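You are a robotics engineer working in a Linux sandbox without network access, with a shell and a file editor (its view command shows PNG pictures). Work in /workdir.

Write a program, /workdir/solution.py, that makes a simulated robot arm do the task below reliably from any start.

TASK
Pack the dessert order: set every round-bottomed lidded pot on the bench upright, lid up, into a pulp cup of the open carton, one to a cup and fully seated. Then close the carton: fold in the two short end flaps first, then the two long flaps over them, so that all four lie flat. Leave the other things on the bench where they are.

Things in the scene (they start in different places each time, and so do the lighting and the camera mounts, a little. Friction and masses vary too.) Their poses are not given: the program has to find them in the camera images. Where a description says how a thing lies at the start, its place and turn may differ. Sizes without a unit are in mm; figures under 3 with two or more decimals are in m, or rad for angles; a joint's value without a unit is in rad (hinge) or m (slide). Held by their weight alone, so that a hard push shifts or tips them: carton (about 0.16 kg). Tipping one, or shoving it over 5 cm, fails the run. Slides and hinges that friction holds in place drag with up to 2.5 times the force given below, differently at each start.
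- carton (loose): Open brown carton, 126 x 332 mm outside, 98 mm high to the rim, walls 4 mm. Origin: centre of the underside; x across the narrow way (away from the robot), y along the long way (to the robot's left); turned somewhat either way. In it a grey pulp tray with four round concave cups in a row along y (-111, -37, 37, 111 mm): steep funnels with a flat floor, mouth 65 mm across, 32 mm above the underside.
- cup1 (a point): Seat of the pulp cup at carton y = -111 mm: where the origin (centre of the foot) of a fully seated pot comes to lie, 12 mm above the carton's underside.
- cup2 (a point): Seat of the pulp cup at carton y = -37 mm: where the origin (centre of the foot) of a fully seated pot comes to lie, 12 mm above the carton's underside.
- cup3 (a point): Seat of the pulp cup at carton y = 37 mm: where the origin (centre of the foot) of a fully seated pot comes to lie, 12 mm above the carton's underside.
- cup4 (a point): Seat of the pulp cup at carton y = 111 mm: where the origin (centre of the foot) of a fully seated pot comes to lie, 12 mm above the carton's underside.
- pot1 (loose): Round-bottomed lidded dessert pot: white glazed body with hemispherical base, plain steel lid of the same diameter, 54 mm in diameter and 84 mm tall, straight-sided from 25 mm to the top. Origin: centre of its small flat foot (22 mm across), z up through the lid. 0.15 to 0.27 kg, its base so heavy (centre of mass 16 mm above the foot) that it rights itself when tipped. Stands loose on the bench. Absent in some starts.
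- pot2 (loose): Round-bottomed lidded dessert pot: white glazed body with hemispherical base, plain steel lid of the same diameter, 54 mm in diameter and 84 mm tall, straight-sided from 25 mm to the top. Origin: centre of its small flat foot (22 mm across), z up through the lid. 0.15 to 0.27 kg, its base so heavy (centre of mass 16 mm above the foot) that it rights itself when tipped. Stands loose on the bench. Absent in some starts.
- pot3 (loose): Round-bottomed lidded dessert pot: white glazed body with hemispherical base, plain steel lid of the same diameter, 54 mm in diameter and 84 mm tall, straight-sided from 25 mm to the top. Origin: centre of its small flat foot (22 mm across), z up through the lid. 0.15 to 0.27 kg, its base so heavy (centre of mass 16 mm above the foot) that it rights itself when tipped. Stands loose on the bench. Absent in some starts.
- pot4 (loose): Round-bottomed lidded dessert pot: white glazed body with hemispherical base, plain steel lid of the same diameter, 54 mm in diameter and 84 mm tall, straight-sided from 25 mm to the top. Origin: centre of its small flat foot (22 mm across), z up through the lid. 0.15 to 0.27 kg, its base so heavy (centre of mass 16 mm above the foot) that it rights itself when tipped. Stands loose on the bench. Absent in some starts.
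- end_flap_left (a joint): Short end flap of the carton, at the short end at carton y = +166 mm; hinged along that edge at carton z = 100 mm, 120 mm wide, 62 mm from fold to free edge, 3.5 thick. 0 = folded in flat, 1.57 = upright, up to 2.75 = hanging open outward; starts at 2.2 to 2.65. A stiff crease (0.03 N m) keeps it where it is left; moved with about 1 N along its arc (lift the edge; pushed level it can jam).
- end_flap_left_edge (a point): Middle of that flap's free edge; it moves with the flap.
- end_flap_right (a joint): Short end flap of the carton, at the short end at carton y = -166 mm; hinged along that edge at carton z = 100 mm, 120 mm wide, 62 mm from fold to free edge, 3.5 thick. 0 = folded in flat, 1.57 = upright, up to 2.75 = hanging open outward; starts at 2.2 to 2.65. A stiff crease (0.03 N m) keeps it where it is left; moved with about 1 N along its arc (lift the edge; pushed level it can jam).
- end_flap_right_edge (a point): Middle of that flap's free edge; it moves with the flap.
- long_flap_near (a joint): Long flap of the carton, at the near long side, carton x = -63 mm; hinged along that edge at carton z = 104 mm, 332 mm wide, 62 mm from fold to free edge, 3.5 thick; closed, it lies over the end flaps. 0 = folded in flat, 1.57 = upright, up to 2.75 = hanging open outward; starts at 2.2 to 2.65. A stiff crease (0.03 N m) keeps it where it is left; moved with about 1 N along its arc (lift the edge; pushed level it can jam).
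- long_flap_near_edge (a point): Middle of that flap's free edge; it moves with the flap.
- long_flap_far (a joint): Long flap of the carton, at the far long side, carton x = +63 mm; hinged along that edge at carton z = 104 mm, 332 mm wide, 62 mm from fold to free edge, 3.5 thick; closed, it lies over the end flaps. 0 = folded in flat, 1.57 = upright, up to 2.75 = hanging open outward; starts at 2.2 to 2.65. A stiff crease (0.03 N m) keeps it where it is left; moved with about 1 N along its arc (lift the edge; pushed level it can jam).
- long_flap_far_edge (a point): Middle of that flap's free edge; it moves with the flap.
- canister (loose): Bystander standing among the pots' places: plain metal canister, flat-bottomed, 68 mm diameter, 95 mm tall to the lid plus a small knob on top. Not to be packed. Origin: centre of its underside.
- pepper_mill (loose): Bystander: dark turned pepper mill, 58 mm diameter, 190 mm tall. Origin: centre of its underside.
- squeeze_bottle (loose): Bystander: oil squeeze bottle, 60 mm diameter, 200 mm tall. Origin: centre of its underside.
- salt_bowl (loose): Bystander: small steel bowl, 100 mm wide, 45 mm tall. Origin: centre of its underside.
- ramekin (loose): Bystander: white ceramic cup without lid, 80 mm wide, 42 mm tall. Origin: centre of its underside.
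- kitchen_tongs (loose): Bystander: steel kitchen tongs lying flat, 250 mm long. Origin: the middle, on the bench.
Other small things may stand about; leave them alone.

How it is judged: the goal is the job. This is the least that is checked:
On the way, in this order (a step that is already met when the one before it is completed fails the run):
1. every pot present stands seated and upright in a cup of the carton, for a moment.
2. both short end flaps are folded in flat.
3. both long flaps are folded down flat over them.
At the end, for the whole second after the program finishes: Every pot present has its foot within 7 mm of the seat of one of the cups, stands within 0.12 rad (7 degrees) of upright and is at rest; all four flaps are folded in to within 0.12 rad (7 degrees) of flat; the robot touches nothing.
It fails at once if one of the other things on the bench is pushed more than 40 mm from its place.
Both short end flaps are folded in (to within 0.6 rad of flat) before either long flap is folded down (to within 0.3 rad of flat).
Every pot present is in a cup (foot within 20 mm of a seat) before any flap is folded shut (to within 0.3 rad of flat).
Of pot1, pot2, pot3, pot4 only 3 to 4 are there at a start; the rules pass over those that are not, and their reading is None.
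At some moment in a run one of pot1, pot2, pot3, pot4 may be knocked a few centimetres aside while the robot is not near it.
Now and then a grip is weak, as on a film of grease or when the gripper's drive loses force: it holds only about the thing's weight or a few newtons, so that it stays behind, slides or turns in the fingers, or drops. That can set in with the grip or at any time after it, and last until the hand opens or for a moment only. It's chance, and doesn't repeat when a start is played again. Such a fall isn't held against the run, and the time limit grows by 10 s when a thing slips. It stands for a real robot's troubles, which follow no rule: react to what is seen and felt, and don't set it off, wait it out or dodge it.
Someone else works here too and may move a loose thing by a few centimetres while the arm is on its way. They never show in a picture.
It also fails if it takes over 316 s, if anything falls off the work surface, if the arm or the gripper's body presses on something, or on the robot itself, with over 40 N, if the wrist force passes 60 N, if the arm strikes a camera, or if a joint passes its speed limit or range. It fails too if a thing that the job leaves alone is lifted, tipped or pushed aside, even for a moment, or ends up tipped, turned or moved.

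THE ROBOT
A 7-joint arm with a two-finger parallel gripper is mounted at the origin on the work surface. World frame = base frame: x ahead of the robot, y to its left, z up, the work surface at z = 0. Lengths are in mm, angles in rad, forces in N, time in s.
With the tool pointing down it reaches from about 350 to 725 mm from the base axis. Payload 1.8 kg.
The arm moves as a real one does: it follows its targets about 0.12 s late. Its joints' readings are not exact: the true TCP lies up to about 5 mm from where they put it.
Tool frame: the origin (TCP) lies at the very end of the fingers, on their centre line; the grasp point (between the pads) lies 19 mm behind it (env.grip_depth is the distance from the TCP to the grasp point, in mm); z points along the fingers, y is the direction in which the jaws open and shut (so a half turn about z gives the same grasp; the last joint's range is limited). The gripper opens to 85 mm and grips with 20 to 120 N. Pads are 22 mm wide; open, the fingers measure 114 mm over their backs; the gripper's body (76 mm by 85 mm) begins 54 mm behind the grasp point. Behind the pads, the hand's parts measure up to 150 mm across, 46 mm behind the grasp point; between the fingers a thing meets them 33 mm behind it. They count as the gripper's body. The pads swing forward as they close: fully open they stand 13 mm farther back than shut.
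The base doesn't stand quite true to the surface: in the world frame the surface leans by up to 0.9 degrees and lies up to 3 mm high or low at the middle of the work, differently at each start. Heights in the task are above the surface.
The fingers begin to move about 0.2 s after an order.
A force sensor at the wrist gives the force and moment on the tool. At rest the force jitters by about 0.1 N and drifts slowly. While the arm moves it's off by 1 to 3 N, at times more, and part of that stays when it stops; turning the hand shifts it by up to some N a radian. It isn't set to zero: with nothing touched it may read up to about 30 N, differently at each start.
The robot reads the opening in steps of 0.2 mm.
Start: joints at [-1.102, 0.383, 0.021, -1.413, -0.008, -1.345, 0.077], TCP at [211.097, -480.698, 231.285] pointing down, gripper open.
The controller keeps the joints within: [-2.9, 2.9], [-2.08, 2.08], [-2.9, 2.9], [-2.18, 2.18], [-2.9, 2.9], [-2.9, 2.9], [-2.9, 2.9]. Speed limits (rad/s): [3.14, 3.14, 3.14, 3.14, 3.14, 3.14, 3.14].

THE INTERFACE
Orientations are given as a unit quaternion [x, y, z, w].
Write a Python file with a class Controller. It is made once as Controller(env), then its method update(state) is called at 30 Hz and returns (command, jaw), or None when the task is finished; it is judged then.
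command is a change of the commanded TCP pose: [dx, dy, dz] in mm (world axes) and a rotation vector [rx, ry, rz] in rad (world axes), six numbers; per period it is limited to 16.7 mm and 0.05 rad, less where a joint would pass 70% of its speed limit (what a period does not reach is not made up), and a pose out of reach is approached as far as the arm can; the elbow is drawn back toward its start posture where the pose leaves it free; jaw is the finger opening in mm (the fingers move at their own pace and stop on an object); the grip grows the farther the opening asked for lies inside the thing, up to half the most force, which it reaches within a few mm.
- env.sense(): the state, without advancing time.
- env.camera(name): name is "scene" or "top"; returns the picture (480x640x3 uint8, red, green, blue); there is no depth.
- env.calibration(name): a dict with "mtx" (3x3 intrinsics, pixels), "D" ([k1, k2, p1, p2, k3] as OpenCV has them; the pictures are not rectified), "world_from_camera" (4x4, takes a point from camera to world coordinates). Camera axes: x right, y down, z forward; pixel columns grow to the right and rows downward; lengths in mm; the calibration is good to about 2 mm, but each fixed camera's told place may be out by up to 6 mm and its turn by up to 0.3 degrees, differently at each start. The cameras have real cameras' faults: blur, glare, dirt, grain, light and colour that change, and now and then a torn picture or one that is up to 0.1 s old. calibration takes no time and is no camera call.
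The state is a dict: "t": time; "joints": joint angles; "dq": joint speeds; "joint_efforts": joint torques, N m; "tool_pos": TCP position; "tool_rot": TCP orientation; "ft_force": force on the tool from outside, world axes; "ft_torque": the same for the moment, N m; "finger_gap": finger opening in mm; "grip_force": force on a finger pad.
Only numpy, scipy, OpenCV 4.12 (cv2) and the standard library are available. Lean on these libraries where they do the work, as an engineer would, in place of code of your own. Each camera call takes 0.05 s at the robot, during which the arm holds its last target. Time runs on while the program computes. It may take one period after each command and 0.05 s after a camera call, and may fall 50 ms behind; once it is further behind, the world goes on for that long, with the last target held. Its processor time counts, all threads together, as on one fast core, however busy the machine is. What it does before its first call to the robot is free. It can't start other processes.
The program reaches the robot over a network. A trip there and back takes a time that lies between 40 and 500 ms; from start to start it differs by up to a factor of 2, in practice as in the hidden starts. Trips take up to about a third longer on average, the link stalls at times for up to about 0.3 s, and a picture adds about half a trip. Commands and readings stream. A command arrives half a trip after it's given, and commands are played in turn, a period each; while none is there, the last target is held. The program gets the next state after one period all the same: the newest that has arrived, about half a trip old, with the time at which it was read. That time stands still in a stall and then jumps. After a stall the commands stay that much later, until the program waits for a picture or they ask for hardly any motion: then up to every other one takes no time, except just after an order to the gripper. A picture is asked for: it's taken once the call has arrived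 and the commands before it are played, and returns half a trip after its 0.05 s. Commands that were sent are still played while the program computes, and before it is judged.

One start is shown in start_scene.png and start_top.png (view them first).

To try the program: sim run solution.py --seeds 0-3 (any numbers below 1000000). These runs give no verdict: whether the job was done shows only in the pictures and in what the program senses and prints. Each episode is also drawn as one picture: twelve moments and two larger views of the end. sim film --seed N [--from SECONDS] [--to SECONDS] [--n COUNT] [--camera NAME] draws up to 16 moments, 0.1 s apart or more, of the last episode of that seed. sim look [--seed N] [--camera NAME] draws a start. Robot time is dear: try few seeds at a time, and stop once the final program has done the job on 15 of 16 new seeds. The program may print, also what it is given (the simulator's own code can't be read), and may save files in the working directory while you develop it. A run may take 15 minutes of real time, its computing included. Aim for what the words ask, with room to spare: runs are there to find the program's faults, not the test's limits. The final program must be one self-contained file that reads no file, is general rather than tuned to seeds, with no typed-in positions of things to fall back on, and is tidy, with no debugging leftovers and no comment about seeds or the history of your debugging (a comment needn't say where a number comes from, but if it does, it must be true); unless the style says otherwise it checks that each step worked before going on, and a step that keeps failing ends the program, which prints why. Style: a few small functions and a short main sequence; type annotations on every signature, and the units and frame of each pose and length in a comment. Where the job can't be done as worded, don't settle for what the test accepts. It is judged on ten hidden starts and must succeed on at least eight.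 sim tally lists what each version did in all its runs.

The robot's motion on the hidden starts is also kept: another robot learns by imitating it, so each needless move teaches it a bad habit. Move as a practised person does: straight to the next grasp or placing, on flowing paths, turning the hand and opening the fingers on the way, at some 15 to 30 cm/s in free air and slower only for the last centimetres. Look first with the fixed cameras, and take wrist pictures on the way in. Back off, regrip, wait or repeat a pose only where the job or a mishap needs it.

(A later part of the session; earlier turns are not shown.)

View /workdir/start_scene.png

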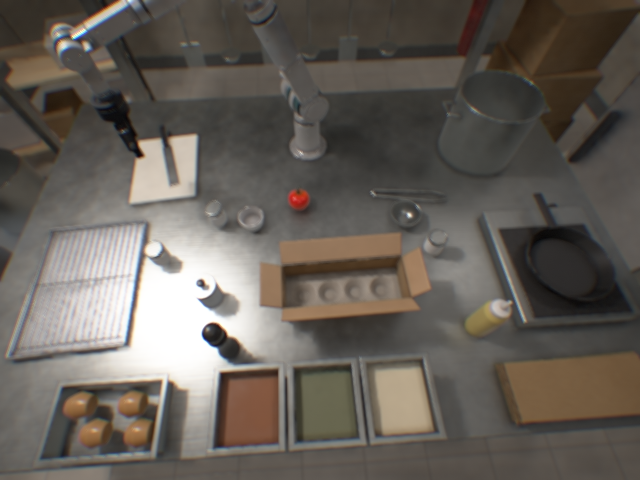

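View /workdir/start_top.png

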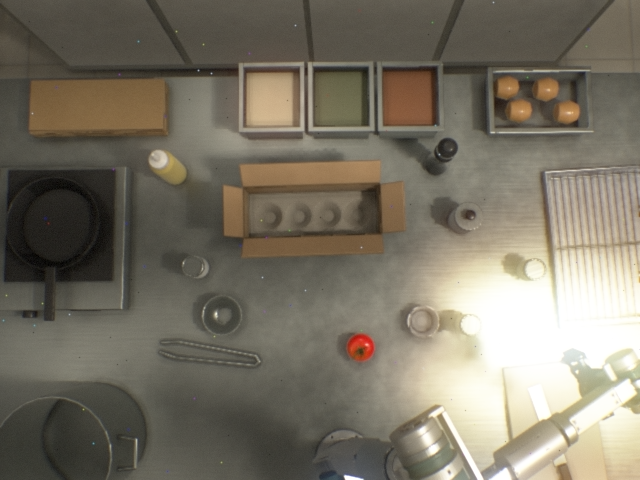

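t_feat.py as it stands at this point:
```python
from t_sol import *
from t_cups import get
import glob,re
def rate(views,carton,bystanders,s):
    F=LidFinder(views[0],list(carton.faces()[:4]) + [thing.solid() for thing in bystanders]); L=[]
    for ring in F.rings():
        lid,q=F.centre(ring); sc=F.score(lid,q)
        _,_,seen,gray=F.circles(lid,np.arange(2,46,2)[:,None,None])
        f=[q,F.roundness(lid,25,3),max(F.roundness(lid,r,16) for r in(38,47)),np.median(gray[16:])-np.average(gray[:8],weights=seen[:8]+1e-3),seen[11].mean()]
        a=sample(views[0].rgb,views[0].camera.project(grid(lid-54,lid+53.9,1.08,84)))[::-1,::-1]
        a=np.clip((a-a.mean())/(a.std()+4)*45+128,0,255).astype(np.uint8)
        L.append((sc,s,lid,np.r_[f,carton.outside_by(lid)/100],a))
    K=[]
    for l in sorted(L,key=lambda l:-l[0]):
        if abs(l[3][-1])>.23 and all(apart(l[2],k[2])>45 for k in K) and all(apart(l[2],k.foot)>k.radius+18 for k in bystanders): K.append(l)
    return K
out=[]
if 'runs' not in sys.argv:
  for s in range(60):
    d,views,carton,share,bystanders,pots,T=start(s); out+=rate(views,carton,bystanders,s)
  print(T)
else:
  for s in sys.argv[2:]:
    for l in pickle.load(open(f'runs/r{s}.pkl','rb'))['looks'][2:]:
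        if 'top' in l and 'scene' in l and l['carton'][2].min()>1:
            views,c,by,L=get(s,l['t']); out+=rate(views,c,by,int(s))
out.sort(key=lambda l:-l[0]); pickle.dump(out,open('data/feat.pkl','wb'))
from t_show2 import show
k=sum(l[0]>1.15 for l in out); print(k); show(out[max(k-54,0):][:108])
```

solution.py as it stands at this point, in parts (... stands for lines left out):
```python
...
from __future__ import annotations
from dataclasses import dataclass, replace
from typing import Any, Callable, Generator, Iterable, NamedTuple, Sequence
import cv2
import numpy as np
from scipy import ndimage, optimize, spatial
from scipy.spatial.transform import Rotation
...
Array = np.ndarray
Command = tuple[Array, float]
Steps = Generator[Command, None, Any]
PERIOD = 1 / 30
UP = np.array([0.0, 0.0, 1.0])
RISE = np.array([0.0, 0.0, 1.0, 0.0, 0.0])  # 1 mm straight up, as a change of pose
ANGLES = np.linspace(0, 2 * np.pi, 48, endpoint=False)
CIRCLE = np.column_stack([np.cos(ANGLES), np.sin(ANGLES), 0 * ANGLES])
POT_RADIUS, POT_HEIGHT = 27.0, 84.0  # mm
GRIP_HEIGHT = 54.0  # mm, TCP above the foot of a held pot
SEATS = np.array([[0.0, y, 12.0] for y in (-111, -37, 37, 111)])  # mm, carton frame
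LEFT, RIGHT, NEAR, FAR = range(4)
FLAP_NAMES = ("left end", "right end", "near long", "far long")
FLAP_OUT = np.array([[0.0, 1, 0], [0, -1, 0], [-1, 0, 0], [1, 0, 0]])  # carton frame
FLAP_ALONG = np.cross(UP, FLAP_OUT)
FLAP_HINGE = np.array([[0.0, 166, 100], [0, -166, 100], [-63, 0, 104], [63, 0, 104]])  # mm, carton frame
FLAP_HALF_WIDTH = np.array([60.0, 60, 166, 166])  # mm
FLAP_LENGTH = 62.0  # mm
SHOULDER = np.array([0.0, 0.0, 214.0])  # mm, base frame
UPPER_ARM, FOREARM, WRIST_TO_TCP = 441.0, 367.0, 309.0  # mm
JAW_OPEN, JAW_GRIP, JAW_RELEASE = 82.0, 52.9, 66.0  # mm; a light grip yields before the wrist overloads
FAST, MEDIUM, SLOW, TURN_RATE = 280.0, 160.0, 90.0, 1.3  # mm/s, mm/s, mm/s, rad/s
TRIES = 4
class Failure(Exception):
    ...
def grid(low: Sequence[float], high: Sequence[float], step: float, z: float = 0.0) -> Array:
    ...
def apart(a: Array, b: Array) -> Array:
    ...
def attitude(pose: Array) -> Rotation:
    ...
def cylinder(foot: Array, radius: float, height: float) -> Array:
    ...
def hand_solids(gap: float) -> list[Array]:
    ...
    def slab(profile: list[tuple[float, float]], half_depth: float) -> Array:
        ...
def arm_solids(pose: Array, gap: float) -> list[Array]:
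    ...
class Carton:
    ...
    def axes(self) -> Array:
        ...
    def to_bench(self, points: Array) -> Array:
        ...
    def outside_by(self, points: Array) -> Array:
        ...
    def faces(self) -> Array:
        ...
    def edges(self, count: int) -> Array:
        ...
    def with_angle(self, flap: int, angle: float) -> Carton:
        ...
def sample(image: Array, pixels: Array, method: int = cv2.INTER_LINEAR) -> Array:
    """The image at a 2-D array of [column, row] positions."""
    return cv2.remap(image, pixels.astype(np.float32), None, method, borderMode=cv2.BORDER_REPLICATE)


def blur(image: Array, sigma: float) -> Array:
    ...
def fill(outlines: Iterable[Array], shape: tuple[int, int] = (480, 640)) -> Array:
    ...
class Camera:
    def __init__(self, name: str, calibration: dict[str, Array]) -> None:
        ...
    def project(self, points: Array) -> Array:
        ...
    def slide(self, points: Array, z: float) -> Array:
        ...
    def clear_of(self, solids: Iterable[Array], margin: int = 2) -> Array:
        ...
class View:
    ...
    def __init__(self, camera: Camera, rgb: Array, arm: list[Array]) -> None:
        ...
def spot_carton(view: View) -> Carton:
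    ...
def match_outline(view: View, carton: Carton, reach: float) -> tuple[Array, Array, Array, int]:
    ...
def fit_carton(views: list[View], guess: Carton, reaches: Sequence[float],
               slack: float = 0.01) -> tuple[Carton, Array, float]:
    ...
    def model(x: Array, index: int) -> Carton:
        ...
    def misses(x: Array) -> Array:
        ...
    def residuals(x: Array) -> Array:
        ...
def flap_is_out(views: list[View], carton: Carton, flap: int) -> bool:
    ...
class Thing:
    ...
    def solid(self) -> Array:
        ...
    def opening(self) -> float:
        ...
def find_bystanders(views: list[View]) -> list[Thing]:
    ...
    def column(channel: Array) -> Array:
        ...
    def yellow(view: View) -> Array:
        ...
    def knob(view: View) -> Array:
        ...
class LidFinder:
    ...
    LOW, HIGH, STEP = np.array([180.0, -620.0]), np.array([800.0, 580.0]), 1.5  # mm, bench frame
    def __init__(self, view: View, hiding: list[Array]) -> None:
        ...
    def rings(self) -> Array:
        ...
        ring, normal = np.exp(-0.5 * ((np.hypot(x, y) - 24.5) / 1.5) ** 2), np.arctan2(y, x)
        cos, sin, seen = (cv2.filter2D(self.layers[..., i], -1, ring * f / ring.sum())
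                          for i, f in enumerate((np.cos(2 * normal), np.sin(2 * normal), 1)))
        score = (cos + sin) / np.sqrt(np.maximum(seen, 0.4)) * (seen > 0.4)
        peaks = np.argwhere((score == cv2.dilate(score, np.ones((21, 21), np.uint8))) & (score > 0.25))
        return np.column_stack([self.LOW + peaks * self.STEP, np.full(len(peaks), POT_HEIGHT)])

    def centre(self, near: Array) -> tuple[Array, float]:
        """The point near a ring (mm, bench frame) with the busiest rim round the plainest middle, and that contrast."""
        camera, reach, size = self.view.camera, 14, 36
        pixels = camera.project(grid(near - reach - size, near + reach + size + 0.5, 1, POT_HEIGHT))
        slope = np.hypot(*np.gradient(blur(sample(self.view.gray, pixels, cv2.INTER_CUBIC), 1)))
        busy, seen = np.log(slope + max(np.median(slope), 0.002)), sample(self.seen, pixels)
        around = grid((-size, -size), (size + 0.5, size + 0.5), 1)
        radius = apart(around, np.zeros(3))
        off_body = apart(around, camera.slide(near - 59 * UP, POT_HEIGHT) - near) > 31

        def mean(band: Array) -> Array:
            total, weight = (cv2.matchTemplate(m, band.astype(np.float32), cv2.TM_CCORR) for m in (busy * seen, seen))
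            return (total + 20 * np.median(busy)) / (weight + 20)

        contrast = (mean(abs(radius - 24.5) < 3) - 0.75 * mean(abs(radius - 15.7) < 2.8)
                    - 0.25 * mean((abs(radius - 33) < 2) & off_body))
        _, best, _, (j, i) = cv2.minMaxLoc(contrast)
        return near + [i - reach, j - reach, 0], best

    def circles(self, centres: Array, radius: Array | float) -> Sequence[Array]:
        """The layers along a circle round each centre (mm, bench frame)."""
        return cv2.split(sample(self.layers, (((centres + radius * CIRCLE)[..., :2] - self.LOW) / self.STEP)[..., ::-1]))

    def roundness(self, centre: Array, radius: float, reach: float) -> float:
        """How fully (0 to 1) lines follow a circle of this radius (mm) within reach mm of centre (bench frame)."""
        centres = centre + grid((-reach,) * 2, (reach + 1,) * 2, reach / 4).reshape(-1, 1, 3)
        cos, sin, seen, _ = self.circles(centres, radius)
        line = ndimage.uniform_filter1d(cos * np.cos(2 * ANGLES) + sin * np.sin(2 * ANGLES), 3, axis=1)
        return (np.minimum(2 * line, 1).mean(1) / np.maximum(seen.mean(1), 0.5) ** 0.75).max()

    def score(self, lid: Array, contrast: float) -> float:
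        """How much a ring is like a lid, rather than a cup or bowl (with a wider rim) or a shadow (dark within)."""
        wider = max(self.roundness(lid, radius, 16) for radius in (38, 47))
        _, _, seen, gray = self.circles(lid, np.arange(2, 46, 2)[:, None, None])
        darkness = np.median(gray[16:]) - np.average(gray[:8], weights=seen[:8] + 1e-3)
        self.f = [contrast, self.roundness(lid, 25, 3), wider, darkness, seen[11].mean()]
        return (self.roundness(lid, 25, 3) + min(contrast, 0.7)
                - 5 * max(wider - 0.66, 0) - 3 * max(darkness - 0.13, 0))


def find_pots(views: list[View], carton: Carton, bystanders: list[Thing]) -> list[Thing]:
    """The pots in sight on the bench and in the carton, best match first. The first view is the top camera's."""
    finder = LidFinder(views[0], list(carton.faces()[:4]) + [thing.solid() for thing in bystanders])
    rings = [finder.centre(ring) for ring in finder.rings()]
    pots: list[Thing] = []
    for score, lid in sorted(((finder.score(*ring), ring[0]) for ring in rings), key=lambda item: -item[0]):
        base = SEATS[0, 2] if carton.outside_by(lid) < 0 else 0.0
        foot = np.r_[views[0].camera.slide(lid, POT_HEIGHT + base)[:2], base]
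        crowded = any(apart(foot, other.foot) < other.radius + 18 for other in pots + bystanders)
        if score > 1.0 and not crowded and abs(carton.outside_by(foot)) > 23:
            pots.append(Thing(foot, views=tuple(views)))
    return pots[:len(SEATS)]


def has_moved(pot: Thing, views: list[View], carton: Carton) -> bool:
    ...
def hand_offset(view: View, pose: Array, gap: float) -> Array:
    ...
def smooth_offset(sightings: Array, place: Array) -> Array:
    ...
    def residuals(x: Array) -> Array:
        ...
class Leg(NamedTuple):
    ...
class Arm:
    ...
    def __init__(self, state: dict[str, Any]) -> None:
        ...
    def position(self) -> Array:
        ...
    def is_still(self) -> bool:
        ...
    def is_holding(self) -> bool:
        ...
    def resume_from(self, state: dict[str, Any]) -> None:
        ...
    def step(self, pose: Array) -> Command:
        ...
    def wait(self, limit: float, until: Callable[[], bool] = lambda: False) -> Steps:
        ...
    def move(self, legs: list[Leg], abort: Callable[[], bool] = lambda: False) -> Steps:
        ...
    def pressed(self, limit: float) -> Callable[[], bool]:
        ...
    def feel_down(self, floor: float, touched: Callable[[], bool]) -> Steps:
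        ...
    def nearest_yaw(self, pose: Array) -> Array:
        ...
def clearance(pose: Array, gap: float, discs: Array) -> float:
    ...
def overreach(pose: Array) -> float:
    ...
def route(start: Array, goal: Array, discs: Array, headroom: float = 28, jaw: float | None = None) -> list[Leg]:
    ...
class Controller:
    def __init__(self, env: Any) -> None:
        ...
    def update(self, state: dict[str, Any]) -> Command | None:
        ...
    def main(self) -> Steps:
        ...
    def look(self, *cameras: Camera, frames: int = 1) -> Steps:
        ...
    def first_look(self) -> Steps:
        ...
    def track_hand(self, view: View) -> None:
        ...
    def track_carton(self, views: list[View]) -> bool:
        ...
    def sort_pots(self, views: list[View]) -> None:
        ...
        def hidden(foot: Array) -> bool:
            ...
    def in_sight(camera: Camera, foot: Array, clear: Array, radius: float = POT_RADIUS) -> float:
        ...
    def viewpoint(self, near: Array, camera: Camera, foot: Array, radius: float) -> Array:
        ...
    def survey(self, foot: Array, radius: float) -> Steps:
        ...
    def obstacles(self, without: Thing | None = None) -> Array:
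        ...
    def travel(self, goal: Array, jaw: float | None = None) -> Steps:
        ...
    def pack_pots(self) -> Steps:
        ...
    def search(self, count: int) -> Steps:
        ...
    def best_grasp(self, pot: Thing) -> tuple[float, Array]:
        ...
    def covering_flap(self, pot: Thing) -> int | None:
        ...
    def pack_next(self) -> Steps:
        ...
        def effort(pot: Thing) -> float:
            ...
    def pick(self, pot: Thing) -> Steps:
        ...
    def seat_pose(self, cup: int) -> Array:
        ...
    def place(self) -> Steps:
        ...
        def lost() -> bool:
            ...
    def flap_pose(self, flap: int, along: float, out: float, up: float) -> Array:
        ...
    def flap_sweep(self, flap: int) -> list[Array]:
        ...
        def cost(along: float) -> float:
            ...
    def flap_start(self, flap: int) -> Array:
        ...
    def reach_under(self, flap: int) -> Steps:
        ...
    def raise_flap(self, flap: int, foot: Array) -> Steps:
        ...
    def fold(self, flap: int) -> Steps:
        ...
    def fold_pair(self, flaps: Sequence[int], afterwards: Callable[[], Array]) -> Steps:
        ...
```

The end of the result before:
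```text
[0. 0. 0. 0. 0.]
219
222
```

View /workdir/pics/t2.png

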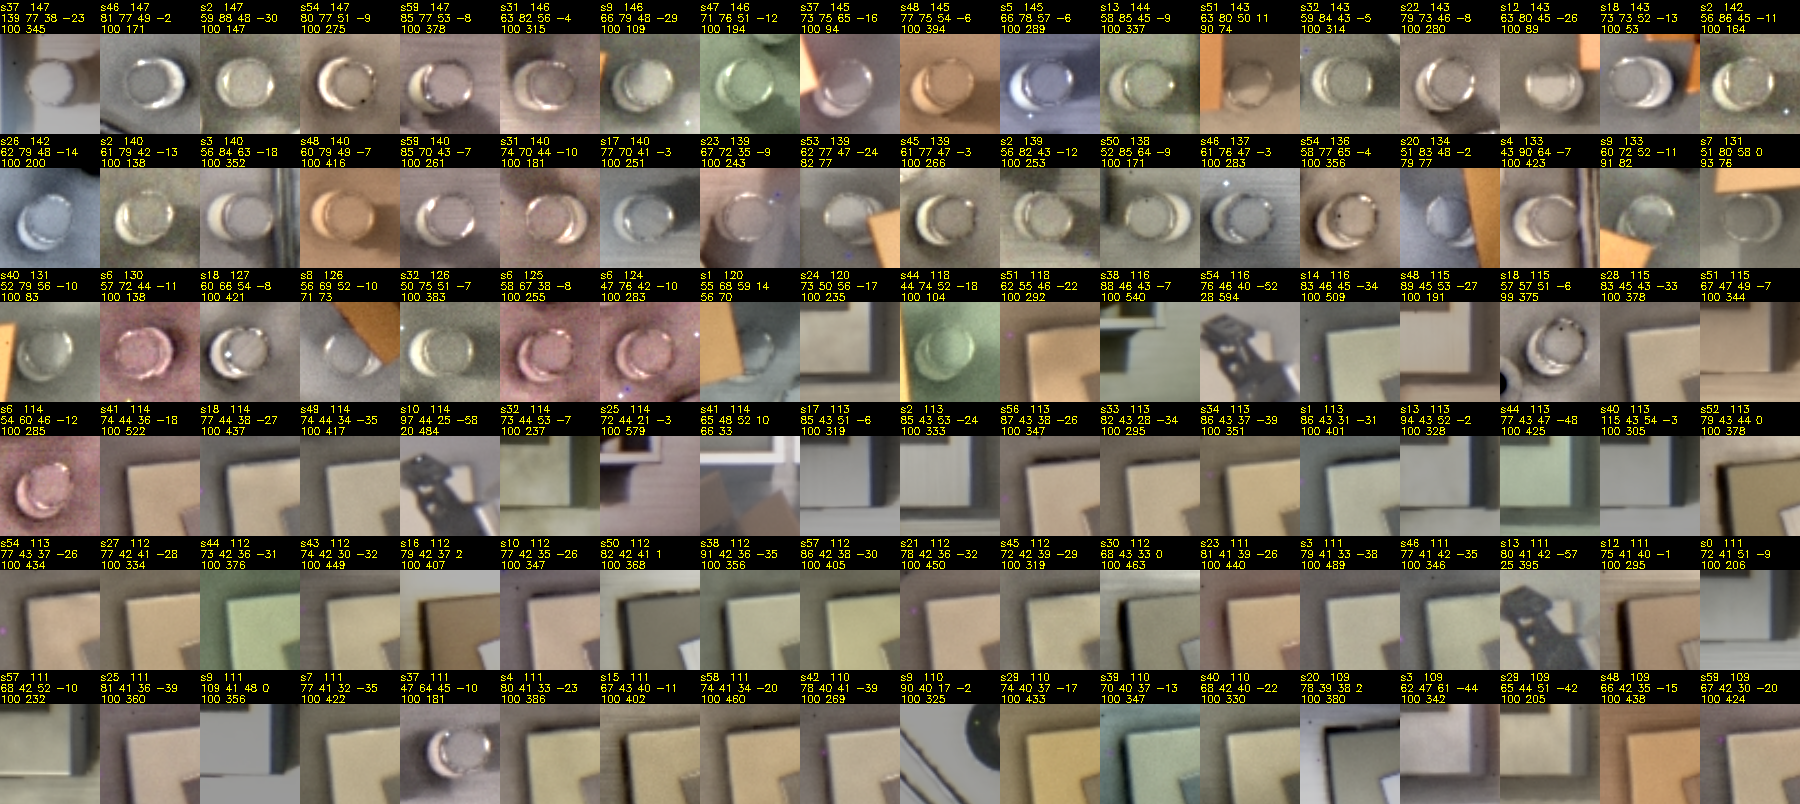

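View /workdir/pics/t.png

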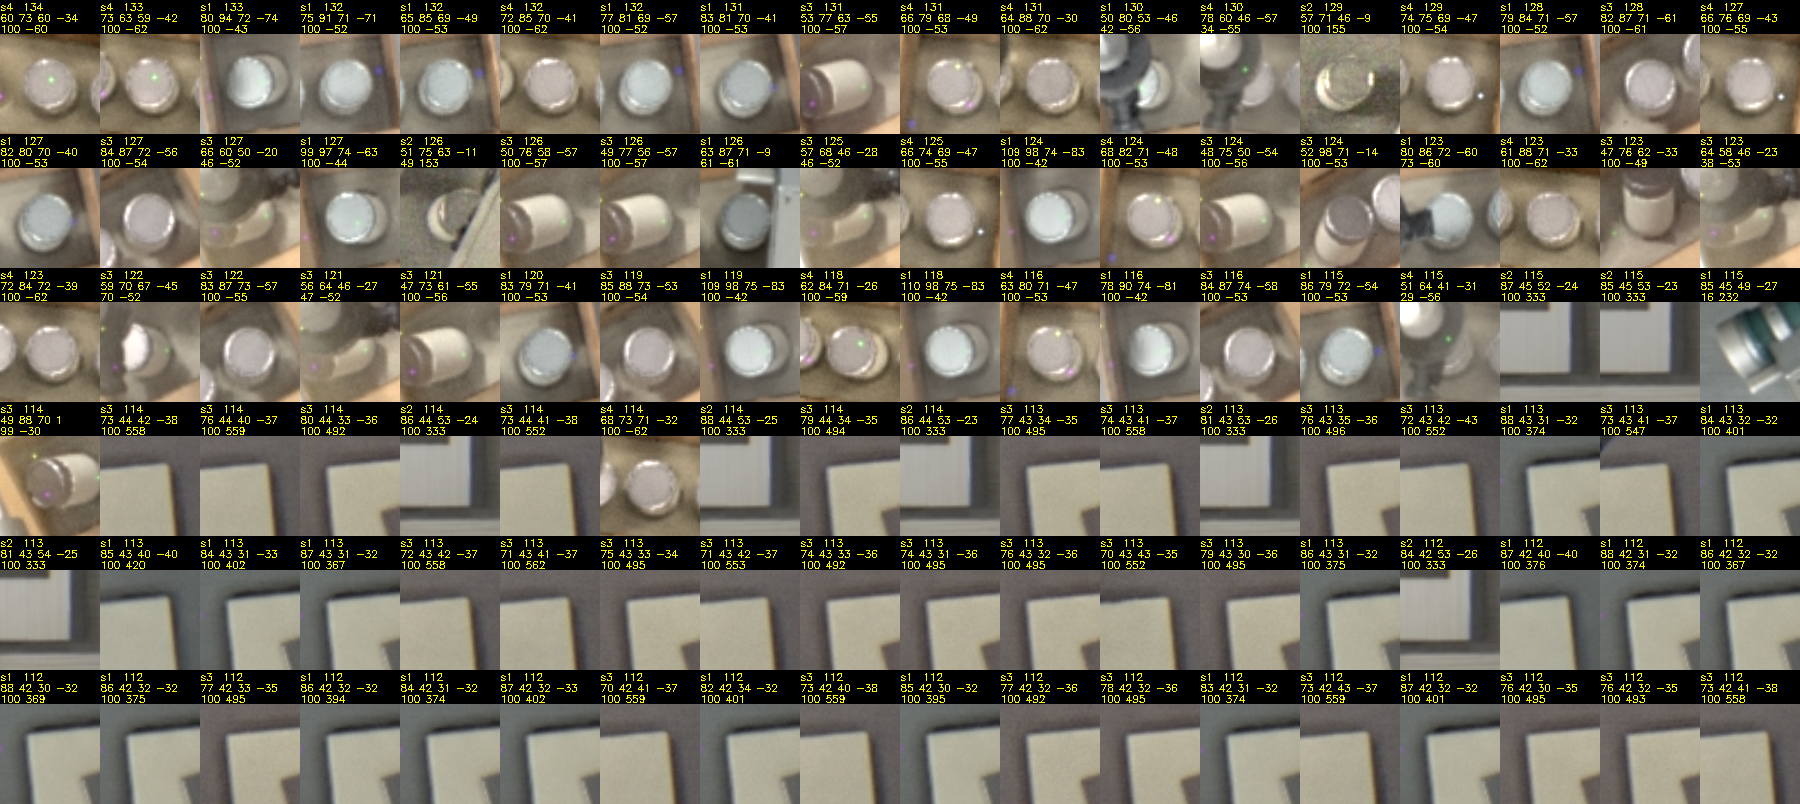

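```bash
cd /workdir; python3 - <<'E'
s=open('solution.py').read()
def rep(a,b):
    global s
    assert s.count(a)>=1,a
    s=s.replace(a,b)
def between(a,b,new):
    global s
    i=s.index(a); j=s.index(b,i); s=s[:i]+new+s[j:]
between("    def centre(self","    def circles",'''    def centre(self, near: Array) -> tuple[Array, float]:
        """The point near a ring (mm, bench frame) with a busy rim all round a plain middle, and that contrast."""
        camera, reach, size = self.view.camera, 15, 50
        pixels = camera.project(grid(near - size, near + size + 0.5, 1, POT_HEIGHT))
        slope = np.hypot(*np.gradient(blur(sample(self.view.gray, pixels, cv2.INTER_CUBIC), 1)))
        patch = cv2.merge([blur(np.log(slope + max(np.median(slope), 0.002)), 1), sample(self.seen, pixels)])
        shifts = grid((-reach, -reach), (reach + 0.5, reach + 0.5), 1).reshape(-1, 3)
        ways = CIRCLE[::2]
        centres, spokes = np.float32(size + shifts[:, None, 1::-1]), np.float32(ways[:, 1::-1])
        inner, rim_a, rim_b, outer = (sample(patch, centres + radius * spokes) for radius in (16, 23, 26, 33))
        off_body = 0.3 * (ways @ (camera.pos - near) < 0)
        step = (rim_a + rim_b)[..., 0] / 2 - (1 - off_body) * inner[..., 0] - off_body * outer[..., 0]
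        seen = rim_b[..., 1] * inner[..., 1]
        contrast = (np.tanh(step / 0.6) * seen).sum(1) / np.maximum(seen.sum(1), 0.6 * len(ways))
        return near + shifts[contrast.argmax()], contrast.max()

''')
between("    def score(self","def find_pots",'''    def score(self, lid: Array, contrast: float, on_bench: bool) -> float:
        """How much a ring is like a lid, rather than a bowl (with a wider rim) or a shadow (dark within)."""
        wider = max(self.roundness(lid, radius, 16) for radius in (38, 47)) * on_bench
        _, _, seen, gray = self.circles(lid, np.arange(2, 46, 2)[:, None, None])
        darkness = np.median(gray[16:]) - np.average(gray[:8], weights=seen[:8] + 1e-3)
        return self.roundness(lid, 25, 3) + contrast - 5 * max(wider - 0.66, 0) - 3 * max(darkness - 0.13, 0)


''')
between("    rings = [finder","        base = SEATS",'''    seated = views[0].camera.slide(carton.to_bench(SEATS) + POT_HEIGHT * UP, POT_HEIGHT)
    lids = [finder.centre(ring) for ring in np.r_[finder.rings(), seated]]
    rated = [(finder.score(lid, contrast, carton.outside_by(lid) > 0), lid) for lid, contrast in lids]
    pots: list[Thing] = []
    for score, lid in sorted(rated, key=lambda item: -item[0]):
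''')
rep("pixels.astype(np.float32), None","np.asarray(pixels, np.float32), None")
open('solution.py','w').write(s)
f=open('t_feat.py').read()
f=f.replace("F.score(lid,q)","F.score(lid,q,carton.outside_by(lid)>0)").replace("print(T)","print(T*1000)").replace(">1.15",">1.1")
open('t_feat.py','w').write(f)
E
export OMP_NUM_THREADS=1; python3 t_feat.py; cp pics/t.png pics/t2.png;  python3 t_feat.py runs 0 1 2 3 4
```

View /workdir/pics/t2.png

View /workdir/pics/t.png

```text
[ 52.  28.  81. 122. 287.]
214
242
```

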